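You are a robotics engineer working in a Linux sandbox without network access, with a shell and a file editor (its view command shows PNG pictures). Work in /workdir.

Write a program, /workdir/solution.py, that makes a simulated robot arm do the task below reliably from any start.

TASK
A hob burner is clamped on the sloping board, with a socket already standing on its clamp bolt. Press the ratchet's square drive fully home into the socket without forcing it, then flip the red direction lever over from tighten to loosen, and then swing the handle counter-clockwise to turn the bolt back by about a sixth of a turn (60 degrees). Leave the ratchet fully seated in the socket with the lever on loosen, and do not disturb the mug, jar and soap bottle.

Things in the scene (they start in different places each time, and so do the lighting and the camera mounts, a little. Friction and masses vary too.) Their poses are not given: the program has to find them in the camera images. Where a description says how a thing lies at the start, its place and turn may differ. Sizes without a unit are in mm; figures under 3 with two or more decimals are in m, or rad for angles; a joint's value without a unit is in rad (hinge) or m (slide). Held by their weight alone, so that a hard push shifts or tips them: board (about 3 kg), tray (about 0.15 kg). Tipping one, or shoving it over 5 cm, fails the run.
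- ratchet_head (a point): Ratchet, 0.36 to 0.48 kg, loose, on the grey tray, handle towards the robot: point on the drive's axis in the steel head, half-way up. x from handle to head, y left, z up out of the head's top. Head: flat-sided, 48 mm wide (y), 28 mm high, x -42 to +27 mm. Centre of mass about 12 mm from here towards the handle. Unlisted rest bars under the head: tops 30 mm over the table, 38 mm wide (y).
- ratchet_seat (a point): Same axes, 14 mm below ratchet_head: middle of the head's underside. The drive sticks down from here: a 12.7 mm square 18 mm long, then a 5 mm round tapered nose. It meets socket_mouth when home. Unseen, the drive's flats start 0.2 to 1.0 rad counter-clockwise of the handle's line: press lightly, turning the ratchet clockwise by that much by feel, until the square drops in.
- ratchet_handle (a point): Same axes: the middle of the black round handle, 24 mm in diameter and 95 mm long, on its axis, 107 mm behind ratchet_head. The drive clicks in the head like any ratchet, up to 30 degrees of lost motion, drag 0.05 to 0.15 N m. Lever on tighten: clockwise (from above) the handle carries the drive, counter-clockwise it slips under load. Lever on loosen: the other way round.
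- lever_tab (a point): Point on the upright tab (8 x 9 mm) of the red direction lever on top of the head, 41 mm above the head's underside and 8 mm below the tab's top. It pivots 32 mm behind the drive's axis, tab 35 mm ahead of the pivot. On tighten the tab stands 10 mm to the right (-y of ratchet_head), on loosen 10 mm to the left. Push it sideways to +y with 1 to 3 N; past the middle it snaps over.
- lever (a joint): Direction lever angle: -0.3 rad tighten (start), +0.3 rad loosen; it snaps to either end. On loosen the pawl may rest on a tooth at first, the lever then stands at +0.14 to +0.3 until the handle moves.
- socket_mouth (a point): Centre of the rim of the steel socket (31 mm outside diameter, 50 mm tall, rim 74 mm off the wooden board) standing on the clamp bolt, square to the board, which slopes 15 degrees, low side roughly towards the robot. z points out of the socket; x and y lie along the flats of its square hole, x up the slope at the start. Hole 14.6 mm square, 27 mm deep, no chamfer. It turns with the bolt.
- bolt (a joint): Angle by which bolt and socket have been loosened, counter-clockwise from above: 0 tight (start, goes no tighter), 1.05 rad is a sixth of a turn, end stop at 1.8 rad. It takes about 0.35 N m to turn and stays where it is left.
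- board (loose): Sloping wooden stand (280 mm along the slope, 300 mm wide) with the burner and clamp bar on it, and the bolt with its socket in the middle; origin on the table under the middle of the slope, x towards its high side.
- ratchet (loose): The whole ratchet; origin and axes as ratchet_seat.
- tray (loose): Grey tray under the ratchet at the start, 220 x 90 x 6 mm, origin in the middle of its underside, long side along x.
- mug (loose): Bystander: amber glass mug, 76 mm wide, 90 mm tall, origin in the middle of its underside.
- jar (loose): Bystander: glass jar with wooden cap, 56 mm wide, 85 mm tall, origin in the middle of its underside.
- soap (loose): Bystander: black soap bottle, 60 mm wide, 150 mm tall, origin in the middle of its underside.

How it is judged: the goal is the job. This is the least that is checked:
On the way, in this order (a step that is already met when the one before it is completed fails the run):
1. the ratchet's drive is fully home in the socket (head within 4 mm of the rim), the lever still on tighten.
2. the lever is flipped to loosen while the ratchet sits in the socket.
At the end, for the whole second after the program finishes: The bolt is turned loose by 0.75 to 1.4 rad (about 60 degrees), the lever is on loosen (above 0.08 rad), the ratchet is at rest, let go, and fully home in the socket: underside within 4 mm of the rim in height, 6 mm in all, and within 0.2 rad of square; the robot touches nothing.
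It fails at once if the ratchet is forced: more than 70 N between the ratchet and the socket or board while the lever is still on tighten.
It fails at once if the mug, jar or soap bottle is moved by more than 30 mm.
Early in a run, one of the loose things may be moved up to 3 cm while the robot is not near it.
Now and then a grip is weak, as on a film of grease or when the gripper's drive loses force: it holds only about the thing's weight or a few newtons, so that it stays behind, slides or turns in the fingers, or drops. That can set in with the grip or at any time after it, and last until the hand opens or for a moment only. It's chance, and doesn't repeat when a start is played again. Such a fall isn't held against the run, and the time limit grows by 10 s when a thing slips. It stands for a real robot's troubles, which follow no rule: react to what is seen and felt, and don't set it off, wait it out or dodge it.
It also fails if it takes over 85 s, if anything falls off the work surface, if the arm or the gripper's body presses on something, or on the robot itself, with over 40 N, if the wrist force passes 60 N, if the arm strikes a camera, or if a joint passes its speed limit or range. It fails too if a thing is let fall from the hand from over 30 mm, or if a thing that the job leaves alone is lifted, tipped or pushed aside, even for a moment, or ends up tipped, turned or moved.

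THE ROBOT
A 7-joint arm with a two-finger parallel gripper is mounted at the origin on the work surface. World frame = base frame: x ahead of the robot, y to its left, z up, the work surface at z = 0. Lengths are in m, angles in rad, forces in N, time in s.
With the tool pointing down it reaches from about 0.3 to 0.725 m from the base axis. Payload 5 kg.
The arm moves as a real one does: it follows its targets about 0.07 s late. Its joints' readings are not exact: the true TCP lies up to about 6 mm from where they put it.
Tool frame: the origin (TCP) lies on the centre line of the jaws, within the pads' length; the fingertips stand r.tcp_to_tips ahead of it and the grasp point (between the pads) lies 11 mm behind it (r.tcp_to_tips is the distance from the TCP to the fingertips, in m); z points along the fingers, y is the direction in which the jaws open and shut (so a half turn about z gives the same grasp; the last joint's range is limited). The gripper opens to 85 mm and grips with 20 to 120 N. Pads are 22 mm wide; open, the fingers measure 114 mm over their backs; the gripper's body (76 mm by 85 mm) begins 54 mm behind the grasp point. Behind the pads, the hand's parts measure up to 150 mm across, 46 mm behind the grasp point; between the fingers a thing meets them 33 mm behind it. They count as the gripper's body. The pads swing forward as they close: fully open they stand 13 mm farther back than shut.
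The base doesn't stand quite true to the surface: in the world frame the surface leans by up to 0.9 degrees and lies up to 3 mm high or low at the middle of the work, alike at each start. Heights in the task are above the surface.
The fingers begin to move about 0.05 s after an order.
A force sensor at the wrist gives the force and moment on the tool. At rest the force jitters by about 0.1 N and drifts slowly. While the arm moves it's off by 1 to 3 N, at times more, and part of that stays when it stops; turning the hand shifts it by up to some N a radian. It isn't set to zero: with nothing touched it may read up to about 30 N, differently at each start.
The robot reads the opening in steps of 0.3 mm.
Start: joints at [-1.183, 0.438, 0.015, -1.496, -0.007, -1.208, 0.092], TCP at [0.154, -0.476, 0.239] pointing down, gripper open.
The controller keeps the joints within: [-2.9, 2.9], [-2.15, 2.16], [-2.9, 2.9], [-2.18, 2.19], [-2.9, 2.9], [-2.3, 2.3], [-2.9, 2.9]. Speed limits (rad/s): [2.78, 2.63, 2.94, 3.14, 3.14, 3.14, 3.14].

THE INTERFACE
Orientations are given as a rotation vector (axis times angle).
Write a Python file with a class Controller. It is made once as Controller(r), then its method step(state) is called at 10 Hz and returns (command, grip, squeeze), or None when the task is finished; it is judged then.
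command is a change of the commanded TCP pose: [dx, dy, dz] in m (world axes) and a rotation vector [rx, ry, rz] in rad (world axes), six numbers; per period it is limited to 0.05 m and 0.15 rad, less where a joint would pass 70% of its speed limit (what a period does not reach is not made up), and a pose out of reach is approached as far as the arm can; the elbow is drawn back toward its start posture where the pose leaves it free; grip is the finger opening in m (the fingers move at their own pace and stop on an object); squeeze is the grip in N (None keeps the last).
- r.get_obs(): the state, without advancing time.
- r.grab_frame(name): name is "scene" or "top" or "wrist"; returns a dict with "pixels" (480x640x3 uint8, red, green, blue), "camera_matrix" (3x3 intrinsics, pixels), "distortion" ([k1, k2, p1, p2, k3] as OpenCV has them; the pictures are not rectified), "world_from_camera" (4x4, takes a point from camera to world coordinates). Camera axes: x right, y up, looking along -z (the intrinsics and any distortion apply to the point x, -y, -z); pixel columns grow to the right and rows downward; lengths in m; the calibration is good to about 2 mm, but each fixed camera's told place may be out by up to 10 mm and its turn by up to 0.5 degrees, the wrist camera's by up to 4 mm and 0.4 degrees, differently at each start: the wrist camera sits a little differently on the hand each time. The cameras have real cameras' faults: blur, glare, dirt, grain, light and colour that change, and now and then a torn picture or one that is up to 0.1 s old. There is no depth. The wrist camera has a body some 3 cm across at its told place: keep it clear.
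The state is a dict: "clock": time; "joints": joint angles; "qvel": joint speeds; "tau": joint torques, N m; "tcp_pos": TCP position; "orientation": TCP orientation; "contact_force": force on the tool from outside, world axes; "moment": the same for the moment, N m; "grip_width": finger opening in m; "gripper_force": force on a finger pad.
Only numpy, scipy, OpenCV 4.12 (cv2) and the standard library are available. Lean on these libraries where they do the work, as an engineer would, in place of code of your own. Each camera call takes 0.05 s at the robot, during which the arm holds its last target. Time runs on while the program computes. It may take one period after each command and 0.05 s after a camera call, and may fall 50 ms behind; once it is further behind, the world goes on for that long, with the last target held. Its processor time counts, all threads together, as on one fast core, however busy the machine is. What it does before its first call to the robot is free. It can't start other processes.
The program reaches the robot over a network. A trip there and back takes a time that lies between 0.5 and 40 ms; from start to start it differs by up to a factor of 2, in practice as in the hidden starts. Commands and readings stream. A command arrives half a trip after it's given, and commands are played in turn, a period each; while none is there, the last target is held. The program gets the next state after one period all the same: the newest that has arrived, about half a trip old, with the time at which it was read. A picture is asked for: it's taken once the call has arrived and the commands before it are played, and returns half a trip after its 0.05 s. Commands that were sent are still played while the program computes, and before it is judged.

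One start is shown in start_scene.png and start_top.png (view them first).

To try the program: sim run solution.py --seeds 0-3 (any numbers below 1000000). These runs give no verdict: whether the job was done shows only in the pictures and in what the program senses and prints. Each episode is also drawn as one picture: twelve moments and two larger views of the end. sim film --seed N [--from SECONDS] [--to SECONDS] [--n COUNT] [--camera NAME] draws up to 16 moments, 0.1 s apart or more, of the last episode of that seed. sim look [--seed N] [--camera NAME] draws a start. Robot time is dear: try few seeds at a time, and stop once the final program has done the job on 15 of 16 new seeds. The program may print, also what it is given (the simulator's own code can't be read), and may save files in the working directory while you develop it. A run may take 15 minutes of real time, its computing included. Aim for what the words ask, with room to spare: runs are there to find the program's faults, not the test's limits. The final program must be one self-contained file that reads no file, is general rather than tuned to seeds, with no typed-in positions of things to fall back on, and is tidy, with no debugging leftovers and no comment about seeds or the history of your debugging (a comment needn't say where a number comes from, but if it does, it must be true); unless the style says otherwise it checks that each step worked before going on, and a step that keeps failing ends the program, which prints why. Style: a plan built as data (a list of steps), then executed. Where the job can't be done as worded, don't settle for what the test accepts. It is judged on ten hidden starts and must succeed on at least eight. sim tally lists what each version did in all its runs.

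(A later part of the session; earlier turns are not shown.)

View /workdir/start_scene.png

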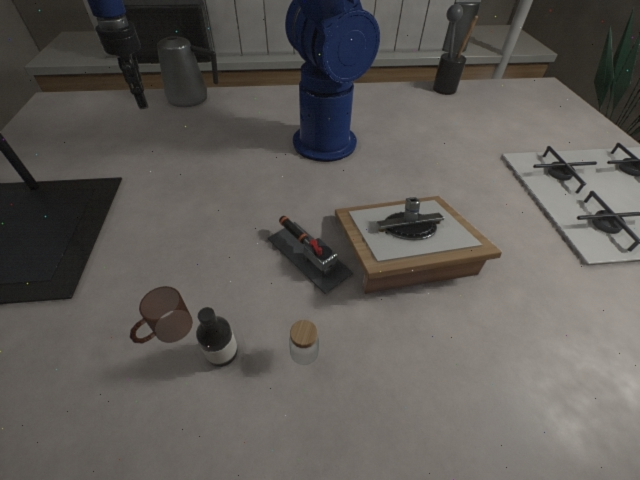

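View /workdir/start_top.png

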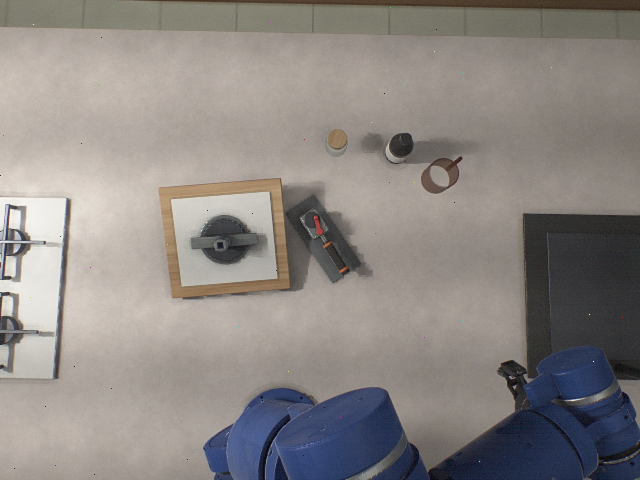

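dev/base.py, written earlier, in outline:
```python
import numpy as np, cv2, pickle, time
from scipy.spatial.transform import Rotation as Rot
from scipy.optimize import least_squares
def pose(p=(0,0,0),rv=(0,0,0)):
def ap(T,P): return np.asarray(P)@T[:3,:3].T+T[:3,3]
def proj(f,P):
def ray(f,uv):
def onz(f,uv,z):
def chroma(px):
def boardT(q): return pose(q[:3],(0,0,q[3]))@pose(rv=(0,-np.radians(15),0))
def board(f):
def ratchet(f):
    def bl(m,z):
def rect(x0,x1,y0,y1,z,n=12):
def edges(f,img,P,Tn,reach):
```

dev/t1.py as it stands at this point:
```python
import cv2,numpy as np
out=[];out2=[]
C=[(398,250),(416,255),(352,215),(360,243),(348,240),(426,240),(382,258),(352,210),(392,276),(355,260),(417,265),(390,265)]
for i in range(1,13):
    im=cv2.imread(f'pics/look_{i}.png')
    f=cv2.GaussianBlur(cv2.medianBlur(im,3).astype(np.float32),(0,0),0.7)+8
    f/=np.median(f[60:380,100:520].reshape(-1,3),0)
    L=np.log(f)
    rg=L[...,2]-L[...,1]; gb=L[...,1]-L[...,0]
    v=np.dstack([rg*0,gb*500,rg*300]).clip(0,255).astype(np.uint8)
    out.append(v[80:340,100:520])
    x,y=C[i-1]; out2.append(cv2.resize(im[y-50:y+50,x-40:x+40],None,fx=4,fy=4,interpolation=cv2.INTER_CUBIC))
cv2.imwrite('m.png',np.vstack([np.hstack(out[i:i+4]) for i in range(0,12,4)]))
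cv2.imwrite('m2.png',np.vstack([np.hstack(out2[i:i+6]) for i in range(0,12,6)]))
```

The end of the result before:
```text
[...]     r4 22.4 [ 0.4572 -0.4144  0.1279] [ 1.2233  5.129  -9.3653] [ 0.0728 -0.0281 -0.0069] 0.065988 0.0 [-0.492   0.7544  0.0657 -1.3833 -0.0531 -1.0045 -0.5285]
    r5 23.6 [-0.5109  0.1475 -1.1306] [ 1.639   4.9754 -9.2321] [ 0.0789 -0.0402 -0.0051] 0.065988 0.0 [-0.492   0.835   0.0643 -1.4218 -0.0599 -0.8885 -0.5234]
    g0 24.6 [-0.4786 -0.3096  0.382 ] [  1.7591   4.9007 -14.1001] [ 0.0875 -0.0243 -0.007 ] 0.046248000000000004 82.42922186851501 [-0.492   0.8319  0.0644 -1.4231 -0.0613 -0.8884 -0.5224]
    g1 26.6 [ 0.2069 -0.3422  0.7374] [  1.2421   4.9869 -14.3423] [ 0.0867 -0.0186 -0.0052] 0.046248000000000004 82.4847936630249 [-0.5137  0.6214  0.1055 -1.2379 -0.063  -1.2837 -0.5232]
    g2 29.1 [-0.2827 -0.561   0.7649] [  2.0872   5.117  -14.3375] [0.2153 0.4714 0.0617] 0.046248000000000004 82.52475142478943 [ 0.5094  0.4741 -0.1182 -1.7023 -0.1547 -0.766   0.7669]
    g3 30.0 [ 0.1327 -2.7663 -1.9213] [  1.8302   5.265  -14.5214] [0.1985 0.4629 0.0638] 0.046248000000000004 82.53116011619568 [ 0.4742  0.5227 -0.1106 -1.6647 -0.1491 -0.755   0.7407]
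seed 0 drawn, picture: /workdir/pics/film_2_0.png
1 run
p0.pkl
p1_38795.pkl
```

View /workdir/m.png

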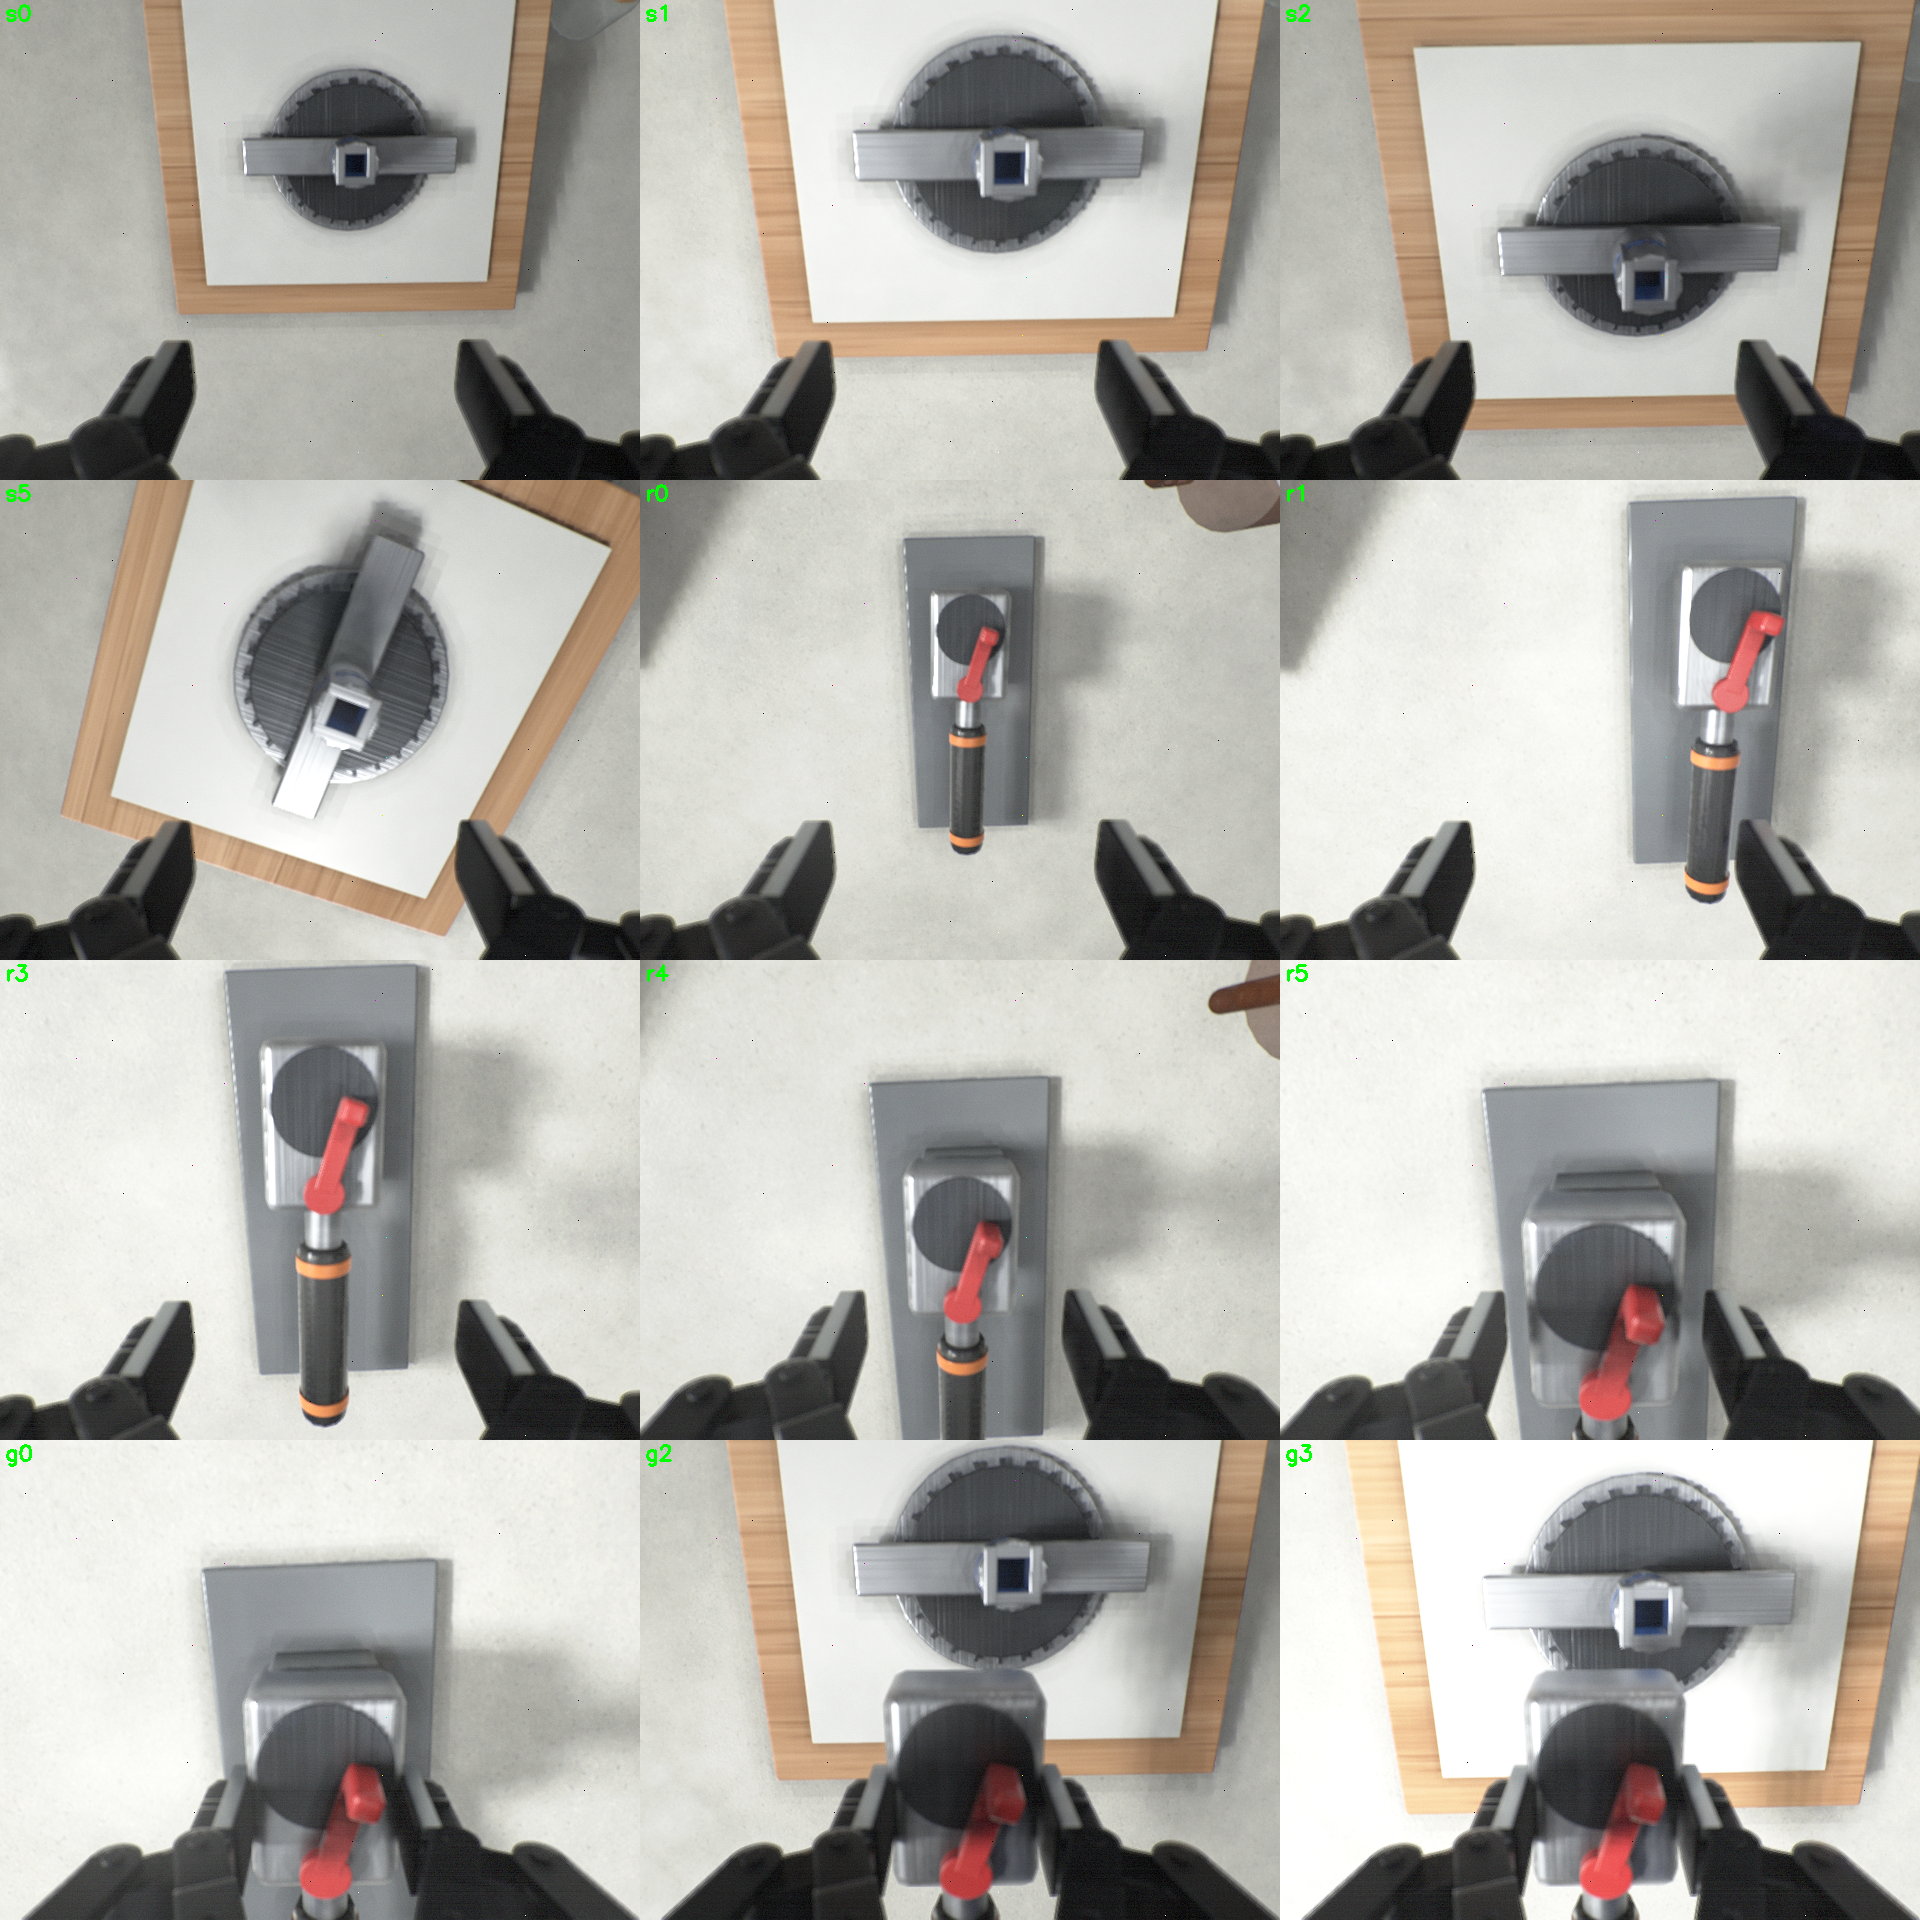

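```bash
cd /workdir; cat > dev/t3.py <<'E'
from base import *
D,log=pickle.load(open('data/p1_38795.pkl','rb'))
for st,c in log[45:88]+log[-15:]:
    T=pose(st['tcp_pos'],st['orientation'])
    print(round(st['clock'],2),c[:3,3],np.round((T[:3,3]-c[:3,3])*1e3,2),np.round(Rot.from_matrix(T[:3,:3]@c[:3,:3].T).as_rotvec()*1e3,1),st['contact_force'].round(2),st['moment'].round(3))
B0=board(D['top'],.075)[0];print(B0)
for k in 's0 s1 s2 s3 s4 s5 s6 g2 g3'.split():
    f=D[k];rg,gb=chroma(f['pixels']);w=(rg+gb)
    g=-cv2.GaussianBlur(f['pixels'][...,:2].mean(2).astype(np.float32),(0,0),.7)
    def model(x):
        P,Tn=rect(-.14,.14,-.15,.15,0,25);P2,T2=rect(-x[6],x[6],-x[7],x[7],.002,25)
        return np.vstack([P,P2]),np.vstack([Tn,-T2])
    q=np.r_[np.zeros(6),.11,.12]
    for reach in(25,10,4,3):
        T=B0@pose(q[:3],q[3:6]);P,Tn=model(q);e,n=edges(f,w,ap(T,P),Tn@T[:3,:3].T,reach)
        u=proj(f,ap(T,P));ok=(u>5).all(1)&(u[:,0]<635)&((u[:,1]<330)|(abs(u[:,0]-325)<110)&(k[0]=='s'))
        s=least_squares(lambda x:((proj(f,ap(B0@pose(x[:3],x[3:6]),model(x)[0]))-e)*n).sum(1)[ok],q,loss='cauchy',f_scale=reach/8,x_scale=.01);q=s.x
    print(k,q,np.median(abs(s.fun)))
# triangulate hole
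obs=[]
for k in 's0 s1 s2 s3 s4 s5 s6 g2 g3'.split():
    f=D[k];g=-cv2.GaussianBlur(f['pixels'][...,:2].mean(2).astype(np.float32),(0,0),.7)
    S=B0@pose((0,0,.074));P,Tn=rect(-.0073,.0073,-.0073,.0073,0,8)
    u=proj(f,S[:3,3])[0].astype(int);b=cv2.GaussianBlur(g,(0,0),5)[u[1]-35:u[1]+35,u[0]-35:u[0]+35];c=np.array(cv2.minMaxLoc(b)[3])+u-35
    S[:3,3]=onz(f,c,S[2,3])
    for reach in(8,3):
        e,n=edges(f,g,ap(S,P),Tn@S[:3,:3].T,reach)
        s=least_squares(lambda x:((proj(f,ap(S@pose(x[:3],(0,0,x[3])),P))-e)*n).sum(1),np.zeros(4),loss='soft_l1',x_scale=.01);S=S@pose(s.x[:3],(0,0,s.x[3]))
    obs.append((f,proj(f,S[:3,3])));print(k,S[:3,3])
s=least_squares(lambda x:np.ravel([proj(f,x)-u for f,u in obs]),S[:3,3]);print(s.x,s.fun.round(1))
def r(x): return np.ravel([proj({**f,'world_from_camera':f['T']@pose(x[3:6])@inv(f['T'])@f['world_from_camera']},x[:3])-u for f,u in obs])
s=least_squares(lambda x:np.r_[r(x),x[3:]*200],np.r_[S[:3,3],0,0,0]);print(s.x,s.fun.round(1))
f=D['start'];print(proj(f,ap(f['T'],[[.011,.0425,-.005],[.011,-.0425,-.005],[-.011,.0425,-.005],[-.011,-.0425,-.005]])))
z=lambda k,x,y,w,h,s:cv2.resize(D[k]['pixels'][y:y+h,x:x+w,::-1],None,fx=s,fy=s,interpolation=cv2.INTER_CUBIC)
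cv2.imwrite('m.png',np.vstack([np.hstack([z('start',120,320,100,100,6),z('start',430,320,100,100,6),z('g3',320,125,100,100,6)]),np.hstack([z('g3',175,180,300,300,3),z('r1',300,60,300,300,3)])]))
E
python3 dev/t3.py
```

View /workdir/m.png

```text
4.75 [0.5438 0.1276 0.1915] [-0.64 -0.73 -1.34] [-1.2  4.2 -2.1] [ 1.8   4.85 -9.73] [0.156 0.234 0.059]
4.85 [0.5438 0.1276 0.1915] [-0.67 -1.43 -0.77] [-4.3  1.8 -0. ] [ 1.92  4.86 -9.97] [0.15  0.233 0.064]
4.95 [0.5438 0.1276 0.1915] [-1.82 -1.56 -0.77] [-4.2  2.4  0.9] [ 1.78  5.48 -9.97] [0.157 0.259 0.056]
5.05 [0.5438 0.1276 0.1915] [-1.49 -1.43  0.43] [-2.7  0.3  0.3] [ 1.58  4.98 -9.9 ] [0.143 0.239 0.063]
5.22 [0.5471 0.1268 0.1917] [-2.53  0.09  1.67] [-0.8 -3.5  1. ] [ 1.87  4.52 -9.59] [0.147 0.269 0.061]
5.32 [0.5561 0.1244 0.1923] [-6.03  4.32  1.47] [ 2.8 -6.9  5.9] [  1.35   5.01 -11.06] [0.142 0.305 0.057]
5.42 [0.5684 0.1212 0.1931] [-7.75  7.59  1.7 ] [ 3.6 -9.2  9.6] [  0.9    6.47 -11.04] [0.161 0.28  0.065]
5.52 [0.5807 0.118  0.1939] [-6.98  6.59  1.3 ] [ 2.7 -9.4  7.3] [ 0.67  4.35 -8.21] [0.151 0.242 0.063]
5.62 [0.5897 0.1157 0.1945] [-3.86  3.56  0.75] [ 1.6 -8.9  2.9] [ 1.66  5.76 -9.27] [0.128 0.213 0.065]
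5.72 [0.593  0.1148 0.1948] [0.46 1.38 0.12] [ 1.1 -7.   0.6] [ 2.8   4.1  -9.21] [0.116 0.183 0.06 ]
5.82 [0.593  0.1148 0.1948] [ 1.53  1.61 -0.72] [ 1.9 -3.   2.1] [ 2.29  5.34 -9.64] [0.151 0.235 0.068]
5.92 [0.593  0.1148 0.1948] [ 0.56  0.23 -0.92] [ 1.9 -0.6  0.4] [ 2.32  5.13 -9.36] [0.138 0.241 0.063]
6.02 [0.593  0.1148 0.1948] [ 0.04 -1.91 -0.33] [ 0.1 -0.4 -2.4] [ 1.69  5.39 -9.59] [0.137 0.251 0.058]
6.12 [0.593  0.1148 0.1948] [ 0.51 -1.83  1.09] [-0.1 -2.7 -2.4] [ 1.71  5.45 -9.71] [0.144 0.237 0.056]
6.28 [0.5921 0.1192 0.1942] [ 1.24 -4.01  2.42] [-0.  -3.9  0.6] [ 0.94  4.69 -9.61] [0.116 0.235 0.048]
6.38 [0.5898 0.1312 0.1928] [  2.36 -10.49   2.68] [ 0.7 -2.9 -2. ] [ 1.96  3.96 -9.64] [0.084 0.224 0.048]
6.48 [0.5865 0.1475 0.1909] [  2.58 -13.78   2.34] [ 2.1 -1.2 -4.6] [ 0.65  3.84 -9.85] [0.104 0.219 0.043]
6.58 [0.5833 0.1638 0.1889] [  1.4  -11.4    1.43] [ 4.9  1.2 -3.2] [  0.43   4.16 -10.19] [0.166 0.255 0.066]
6.68 [0.5809 0.1758 0.1875] [ 0.19 -5.97  0.73] [4.5 1.7 1.6] [ 3.67  5.45 -8.89] [0.19  0.255 0.076]
6.78 [0.5801 0.1802 0.187 ] [-0.94  0.81 -0.07] [2.8 1.2 5.6] [  1.25   5.78 -10.07] [0.207 0.252 0.082]
6.88 [0.5801 0.1802 0.187 ] [-1.16  3.04 -0.4 ] [1.2 0.7 4.9] [ 1.83  5.89 -9.28] [0.182 0.25  0.069]
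6.98 [0.5801 0.1802 0.187 ] [-0.1   0.07  0.39] [-1.1 -1.3  0.4] [ 1.9   5.21 -9.32] [0.136 0.239 0.064]
7.08 [0.5801 0.1802 0.187 ] [ 1.09 -2.5   1.43] [-3.  -3.7 -3. ] [ 2.04  5.3  -9.54] [0.151 0.239 0.064]
7.18 [0.5801 0.1802 0.187 ] [ 1.21 -2.83  1.59] [-1.9 -3.5 -3.7] [ 1.45  5.6  -9.25] [0.153 0.237 0.06 ]
7.35 [0.5789 0.1758 0.187 ] [1.49 2.51 0.66] [-1.7 -1.1 -0.3] [ 2.38  5.92 -9.07] [0.174 0.23  0.075]
7.45 [0.5756 0.1632 0.187 ] [ 2.65 12.21 -1.  ] [-3.4  3.8  5.2] [ 1.69  7.43 -9.15] [0.202 0.209 0.076]
7.55 [0.5707 0.1443 0.187 ] [ 2.04 18.64 -4.69] [-4.8  8.5  9.9] [  3.22   6.75 -10.51] [0.23  0.228 0.08 ]
7.65 [0.565  0.1221 0.187 ] [ 1.5  19.   -4.55] [-6.3 10.2  7.8] [  0.22   4.87 -10.28] [0.167 0.232 0.067]
7.75 [0.5592 0.0999 0.187 ] [ 2.18 17.6  -2.7 ] [-5.5  7.6  5. ] [ 0.29  5.7  -8.83] [0.142 0.224 0.06 ]
7.85 [0.5543 0.0811 0.187 ] [ 1.67 13.94 -1.81] [-5.   6.7  2.4] [ 2.58  5.23 -9.06] [0.118 0.236 0.047]
7.95 [0.551  0.0685 0.187 ] [ 0.36  8.14 -1.48] [-4.7  6.6 -0.4] [ 1.14  5.06 -9.12] [0.101 0.252 0.049]
8.05 [0.5498 0.0641 0.187 ] [-0.86  1.17 -1.1 ] [-3.9  5.4 -2.9] [  1.34   5.   -10.56] [0.092 0.248 0.04 ]
8.15 [0.5498 0.0641 0.187 ] [-0.77 -1.66 -0.51] [-2.4  2.7 -2.4] [ 1.67  5.6  -9.36] [0.177 0.219 0.064]
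8.25 [0.5498 0.0641 0.187 ] [-0.71 -1.98 -0.5 ] [-1.4  2.1 -2.7] [ 1.98  5.07 -9.4 ] [0.149 0.227 0.065]
8.35 [0.5498 0.0641 0.187 ] [-0.94 -2.11 -0.4 ] [-1.   1.8 -2.8] [ 1.54  4.99 -9.2 ] [0.15  0.23  0.062]
8.45 [0.5498 0.0641 0.187 ] [-1.33 -1.81 -0.23] [-1.1  1.6 -2. ] [ 1.58  5.37 -9.35] [0.153 0.231 0.061]
8.61 [0.5502 0.0644 0.1871] [-2.01 -1.39 -0.04] [-3.   1.7  7.4] [  1.63   4.7  -10.33] [0.143 0.246 0.059]
8.71 [0.5511 0.0656 0.1872] [-1.2  -1.1   1.67] [-3.9 -1.9 19.8] [ 1.68  4.18 -8.85] [0.144 0.253 0.06 ]
8.81 [0.5527 0.0675 0.1875] [ 0.38 -1.22  3.63] [-5.2 -7.5 31.1] [  2.24   5.32 -10.12] [0.141 0.25  0.066]
8.91 [0.5549 0.07   0.1879] [ 1.31 -1.36  3.76] [ -7.1 -10.4  42.6] [ 1.54  4.38 -9.46] [0.142 0.266 0.067]
9.01 [0.5575 0.0731 0.1884] [ 1.37 -1.5   3.45] [ -9.3 -10.8  52.9] [ 2.08  5.26 -8.62] [0.151 0.272 0.063]
9.11 [0.5606 0.0768 0.1889] [ 1.   -1.79  3.32] [-11.7  -9.9  61.3] [ 0.9   5.02 -9.5 ] [0.152 0.274 0.077]
9.21 [0.564  0.0808 0.1896] [ 0.8  -2.05  3.35] [-13.5  -9.6  67.8] [  0.91   3.87 -10.96] [0.164 0.269 0.082]
28.55 [0.5292 0.1219 0.1883] [-5.87 -5.31  3.04] [ 5.7  8.2 12.1] [  0.79   5.36 -15.66] [0.248 0.518 0.066]
28.65 [0.5296 0.1289 0.1878] [-5.61 -1.83  2.64] [5.4 6.2 9.8] [  2.23   5.86 -14.33] [0.278 0.47  0.081]
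28.75 [0.5297 0.1313 0.1876] [-3.86  1.51  2.65] [4.7 1.6 7.3] [  0.82   5.91 -14.05] [0.305 0.473 0.098]
28.85 [0.5297 0.1313 0.1876] [-2.01  1.6   1.97] [ 2.8 -0.6  2.9] [  1.84   5.19 -14.58] [0.254 0.46  0.076]
28.95 [0.5297 0.1313 0.1876] [-1.34  0.31  1.09] [ 1.  -0.2  0.6] [  1.86   5.65 -14.29] [0.207 0.482 0.063]
29.05 [0.5297 0.1313 0.1876] [-0.84 -0.21  0.75] [ 0.3 -0.4 -0.4] [  1.56   5.56 -14.16] [0.214 0.483 0.066]
29.15 [0.5297 0.1313 0.1876] [-0.28 -0.56  0.76] [ 0.  -1.  -1.2] [  2.09   5.12 -14.34] [0.215 0.471 0.062]
29.32 [0.5323 0.1306 0.186 ] [-1.99 -0.2   2.15] [-0.4 -1.9 -2. ] [  1.04   4.94 -13.75] [0.203 0.532 0.056]
29.42 [0.5386 0.129  0.1823] [-4.82  1.85  4.82] [-1.5 -3.9  2.8] [  0.73   5.69 -12.83] [0.302 0.567 0.079]
29.52 [0.5449 0.1273 0.1785] [-3.88 -0.28  5.33] [-4.1 -5.6  0.6] [  0.93   7.93 -14.57] [0.265 0.479 0.083]
29.62 [0.5475 0.1267 0.177 ] [-0.44 -4.47  2.  ] [-7.1 -3.2 -4.5] [  1.42   6.21 -15.66] [0.162 0.403 0.048]
29.72 [0.5475 0.1267 0.177 ] [ 0.65 -4.41 -1.41] [-5.3  1.2 -5.3] [  2.07   5.13 -15.64] [0.207 0.47  0.064]
29.82 [0.5475 0.1267 0.177 ] [ 0.37 -3.09 -1.76] [-3.7  2.  -3.6] [  1.72   6.44 -14.16] [0.278 0.469 0.082]
29.92 [0.5475 0.1267 0.177 ] [ 0.25 -2.93 -1.85] [-3.1  2.3 -3.7] [  1.87   5.85 -14.4 ] [0.238 0.464 0.062]
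30.02 [0.5475 0.1267 0.177 ] [ 0.13 -2.77 -1.92] [-2.6  2.6 -3.7] [  1.83   5.26 -14.52] [0.198 0.463 0.064]
[[ 0.9348  0.252  -0.2505  0.6241]
 [-0.2434  0.9677  0.0652  0.1067]
 [ 0.2588  0.      0.9659  0.075 ]
 [ 0.      0.      0.      1.    ]]
s0 [ 0.0052 -0.0111  0.0082 -0.0181 -0.0262  0.0246  0.1131  0.124 ] 0.12235982079983668
s1 [ 0.0113 -0.0014  0.0166 -0.0344 -0.03    0.0351  0.1141  0.1103] 0.40430766993839745
s2 [-0.0035 -0.0042  0.0119  0.0106 -0.1511  0.0108  0.1093  0.109 ] 0.4922341757664681
s3 [ 0.0191  0.0066 -0.0111 -0.155   0.2671  0.096   0.1191  0.1158] 0.8621445145835197
s4 [ 0.009  -0.0008 -0.014  -0.0517  0.1699  0.0468  0.1174  0.1197] 0.5317351405822894
s5 [-0.0032 -0.0042 -0.0114  0.0054 -0.0153  0.0089  0.1122  0.1136] 0.11106314778666257
s6 [-0.0026 -0.0163 -0.0115  0.0067 -0.0014  0.0127  0.112   0.1322] 0.02960375225501685
g2 [-0.0793 -0.0049  0.0118 -0.0458 -0.0421  0.04    0.0253  0.108 ] 1.1225500986687917
g3 [-0.1082  0.0039  0.0037 -0.2313 -0.0828  0.0577  0.004   0.1131] 0.721858174117411
s0 [0.602  0.0871 0.1217]
s1 [0.5939 0.1126 0.1456]
s2 [0.6047 0.1102 0.1341]
s3 [0.5964 0.0998 0.0721]
s4 [0.5858 0.1107 0.1177]
s5 [0.6008 0.0906 0.1395]
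s6 [0.6011 0.0818 0.1271]
g2 [0.5976 0.1101 0.0921]
g3 [0.5932 0.1121 0.1595]
[0.5974 0.105  0.1249] [-23.9  13.   13.5  -8.9  14.1   8.9  18.4   4.3   1.2 -25.8   8.9  24.6 -39.8 -23.3  11.4 -10.2  13.5 -11.7]
[0.6082 0.0946 0.1079 0.015  0.0074 0.0009] [-24.5  17.8  12.4  -3.1  13.    5.6   6.5   5.8  11.1 -24.  -17.9  21.1 -31.9  -9.6  10.1  -1.8  12.3  -6.6   3.    1.5   0.2]
[[453.8715 326.0821]
 [185.8863 326.0831]
 [447.84   385.2517]
 [192.042  385.2319]]
```

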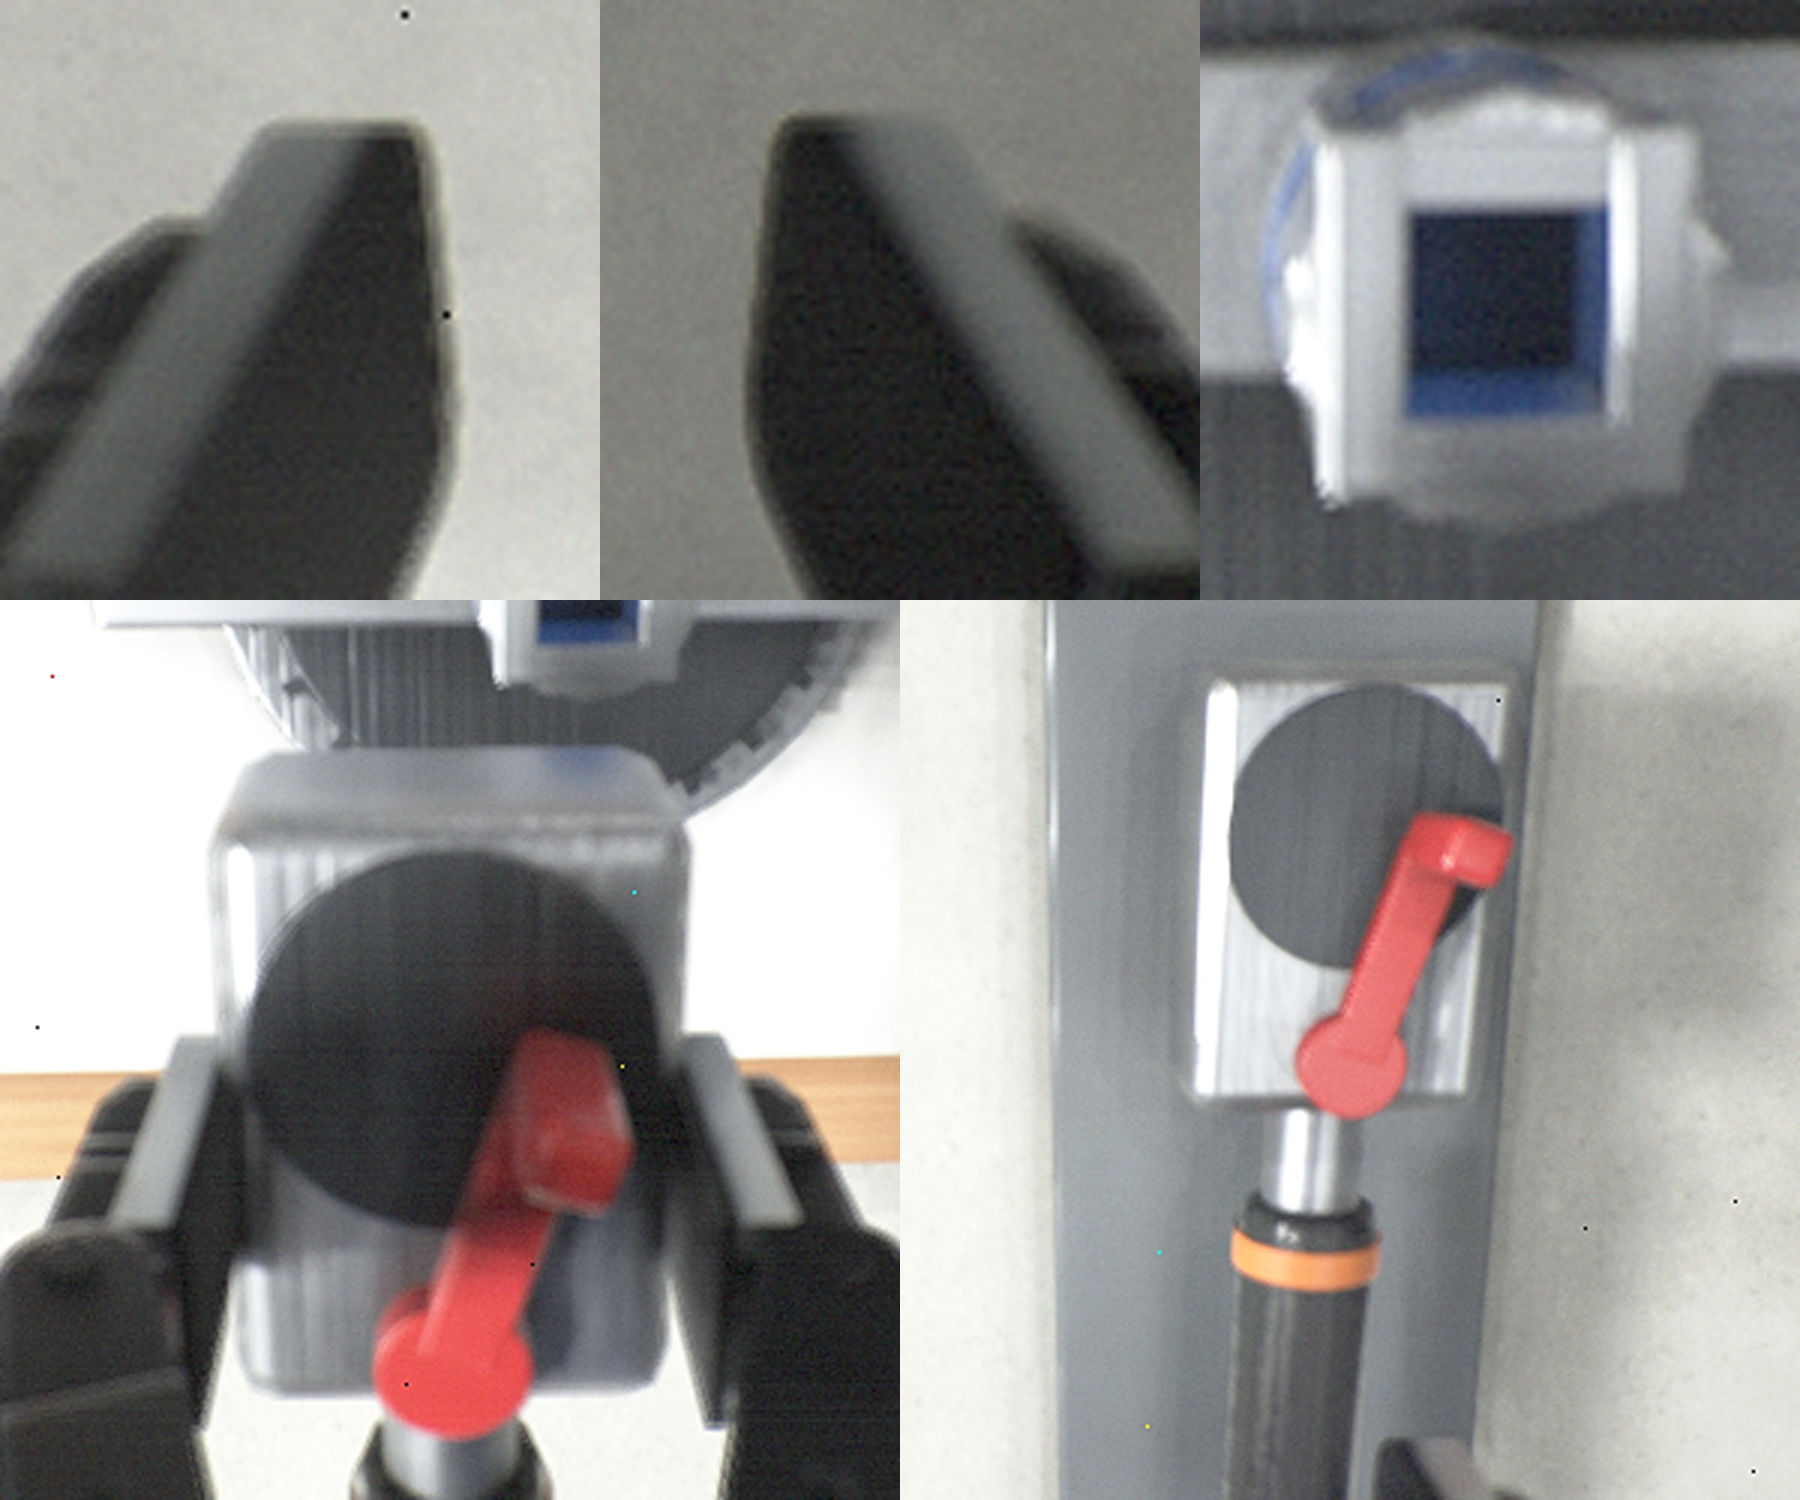

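```bash
cd /workdir; for s in 1 2 3 4 5 6 7 8 9 10 11; do sim look --seed $s --camera wrist >/dev/null; done; cat > dev/t3.py <<'E'
from base import *
D,log=pickle.load(open('data/p1_38795.pkl','rb'))
B0=board(D['top'],.075)[0]
obs=[]
KS='s0 s1 s2 s3 s4 s5 s6 g2 g3'.split()
for k in KS:
    f=D[k];g=-cv2.GaussianBlur(f['pixels'][...,:2].mean(2).astype(np.float32),(0,0),.7)
    S=B0@pose((0,0,.074));P,Tn=rect(-.0073,.0073,-.0073,.0073,0,8)
    a=np.arange(-100,101)*.0005;G=np.stack(np.meshgrid(a,a,[0],indexing='ij'),-1).reshape(-1,3)
    m=cv2.remap(np.log(10-g),proj(f,ap(S,G)).reshape(201,201,2).astype(np.float32),None,1)
    b=abs(np.arange(-23,24)*.0005);t=(np.maximum(b[:,None],b)>.0073).astype(np.float32)
    _,v,_,(j,i)=cv2.minMaxLoc(cv2.matchTemplate(m,t,cv2.TM_CCOEFF_NORMED));S=S@pose((a[i+23],a[j+23],0))
    for reach in(4,2):
        e,n=edges(f,g,ap(S,P),Tn@S[:3,:3].T,reach)
        s=least_squares(lambda x:((proj(f,ap(S@pose(x[:3],(0,0,x[3])),P))-e)*n).sum(1),np.zeros(4),loss='soft_l1',x_scale=.01);S=S@pose(s.x[:3],(0,0,s.x[3]))
    obs.append((f,proj(f,S[:3,3])));print(k,v,S[:3,3])
s=least_squares(lambda x:np.ravel([proj(f,x)-u for f,u in obs]),S[:3,3]);print(s.x,s.fun.round(1))
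H=s.x
adj=lambda f,x:{**f,'world_from_camera':f['T']@pose(x)@inv(f['T'])@f['world_from_camera']}
def r(x): return np.ravel([proj(adj(f,x[3:6]),x[:3])-u for f,u in obs])
s=least_squares(lambda x:np.r_[r(x),x[3:]*200],np.r_[S[:3,3],0,0,0]);print(s.x,s.fun.round(1))
B0[:3,3]=s.x[:3]-.074*B0[:3,2];off=s.x[3:];print(B0)
for k in KS:
    f=adj(D[k],off);rg,gb=chroma(f['pixels']);w=(rg+gb)
    def model(x):
        P,Tn=rect(-.14,.14,-.15,.15,0,25);P2,T2=rect(-x[6],x[6],-x[7],x[7],.002,25)
        return np.vstack([P,P2]),np.vstack([Tn,-T2])
    q=np.r_[np.zeros(6),.11,.12]
    for reach in(12,6,3):
        T=B0@pose(q[:3],q[3:6]);P,Tn=model(q);e,n=edges(f,w,ap(T,P),Tn@T[:3,:3].T,reach)
        u=proj(f,ap(T,P));ok=(u>5).all(1)&(u[:,0]<635)&((u[:,1]<330)|(abs(u[:,0]-325)<110)&(k[0]=='s'))
        s=least_squares(lambda x:((proj(f,ap(B0@pose(x[:3],x[3:6]),model(x)[0]))-e)*n).sum(1)[ok],q,loss='cauchy',f_scale=reach/8,x_scale=.01);q=s.x
    print(k,q,np.median(abs(s.fun)),(inv(D[k]['T'])@D[k]['world_from_camera'])[:3,3])
I=[cv2.resize(cv2.imread(f'pics/look_{i}.png')[300:480,100:540],None,fx=1.4,fy=1.4) for i in range(13,25)]
cv2.imwrite('m.png',np.vstack([np.hstack(I[i:i+3]) for i in range(0,12,3)]))
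E
python3 dev/t3.py
```

View /workdir/m.png

```text
s0 0.8600571155548096 [0.6021 0.087  0.1207]
s1 0.8520870804786682 [0.6015 0.0872 0.127 ]
s2 0.8267224431037903 [0.5985 0.0874 0.1259]
s3 0.8404505252838135 [0.6    0.0835 0.1255]
s4 0.8801856637001038 [0.6001 0.0898 0.1313]
s5 0.8870713114738464 [0.6017 0.0915 0.134 ]
s6 0.8341085910797119 [0.601  0.0816 0.1267]
g2 0.8672820925712585 [0.6021 0.0871 0.1287]
g3 0.81841641664505 [0.6011 0.0873 0.1289]
[0.6007 0.0888 0.1401] [ 0.2 -0.8  0.1 -0.7 -0.9  0.6  1.2  1.6 -2.  -1.9  0.3 -2.8 -3.3  0.9  0.1 -0.7 -0.2 -0.5]
[ 0.6023  0.0891  0.1387  0.0016 -0.0011 -0.0003] [ 0.5 -0.3  0.4 -0.  -0.6  0.   0.   1.7 -0.2 -1.7 -0.3  0.1 -0.2 -0.3  0.4  0.3  0.1  0.1  0.3 -0.2 -0.1]
[[ 0.9348  0.252  -0.2505  0.6208]
 [-0.2434  0.9677  0.0652  0.0843]
 [ 0.2588  0.      0.9659  0.0673]
 [ 0.      0.      0.      1.    ]]
s0 [-0.0011  0.001  -0.0041  0.0124  0.0111  0.0102  0.1125  0.1218] 0.022816514956211523 [ 0.0814  0.0004 -0.1358]
s1 [-0.0014  0.0008 -0.0035  0.0108  0.0079  0.0125  0.1126  0.1221] 0.014693178081744526 [ 0.0815  0.0004 -0.136 ]
s2 [-0.0029  0.0003 -0.0038  0.0107  0.0017  0.0125  0.1125  0.1221] 0.1008783114401759 [ 0.0814  0.0004 -0.136 ]
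s3 [-0.0002 -0.0006  0.0002  0.0172 -0.016   0.0072  0.1127  0.1218] 0.047041291313013 [ 0.0814  0.0004 -0.1358]
s4 [-0.0013  0.002  -0.003  -0.0041  0.0098  0.0124  0.1131  0.1223] 0.13698184214998635 [ 0.0814  0.0004 -0.1359]
s5 [-0.0014  0.0014 -0.0033  0.0034 -0.0072  0.0073  0.1121  0.123 ] 0.06329244183659026 [ 0.0815  0.0005 -0.1357]
s6 [-0.003  -0.0002 -0.0027  0.0043 -0.0011  0.0109  0.1119  0.121 ] 0.08881117855590637 [ 0.0814  0.0004 -0.1357]
g2 [-0.053  -0.     -0.0025  0.015   0.0067  0.0111  0.0602  0.1221] 0.11250845724207545 [ 0.0814  0.0005 -0.1359]
g3 [-0.0732  0.0001 -0.0028  0.0055  0.0102  0.0119  0.0977  0.1224] 0.10349244071097807 [ 0.0814  0.0004 -0.1359]
```

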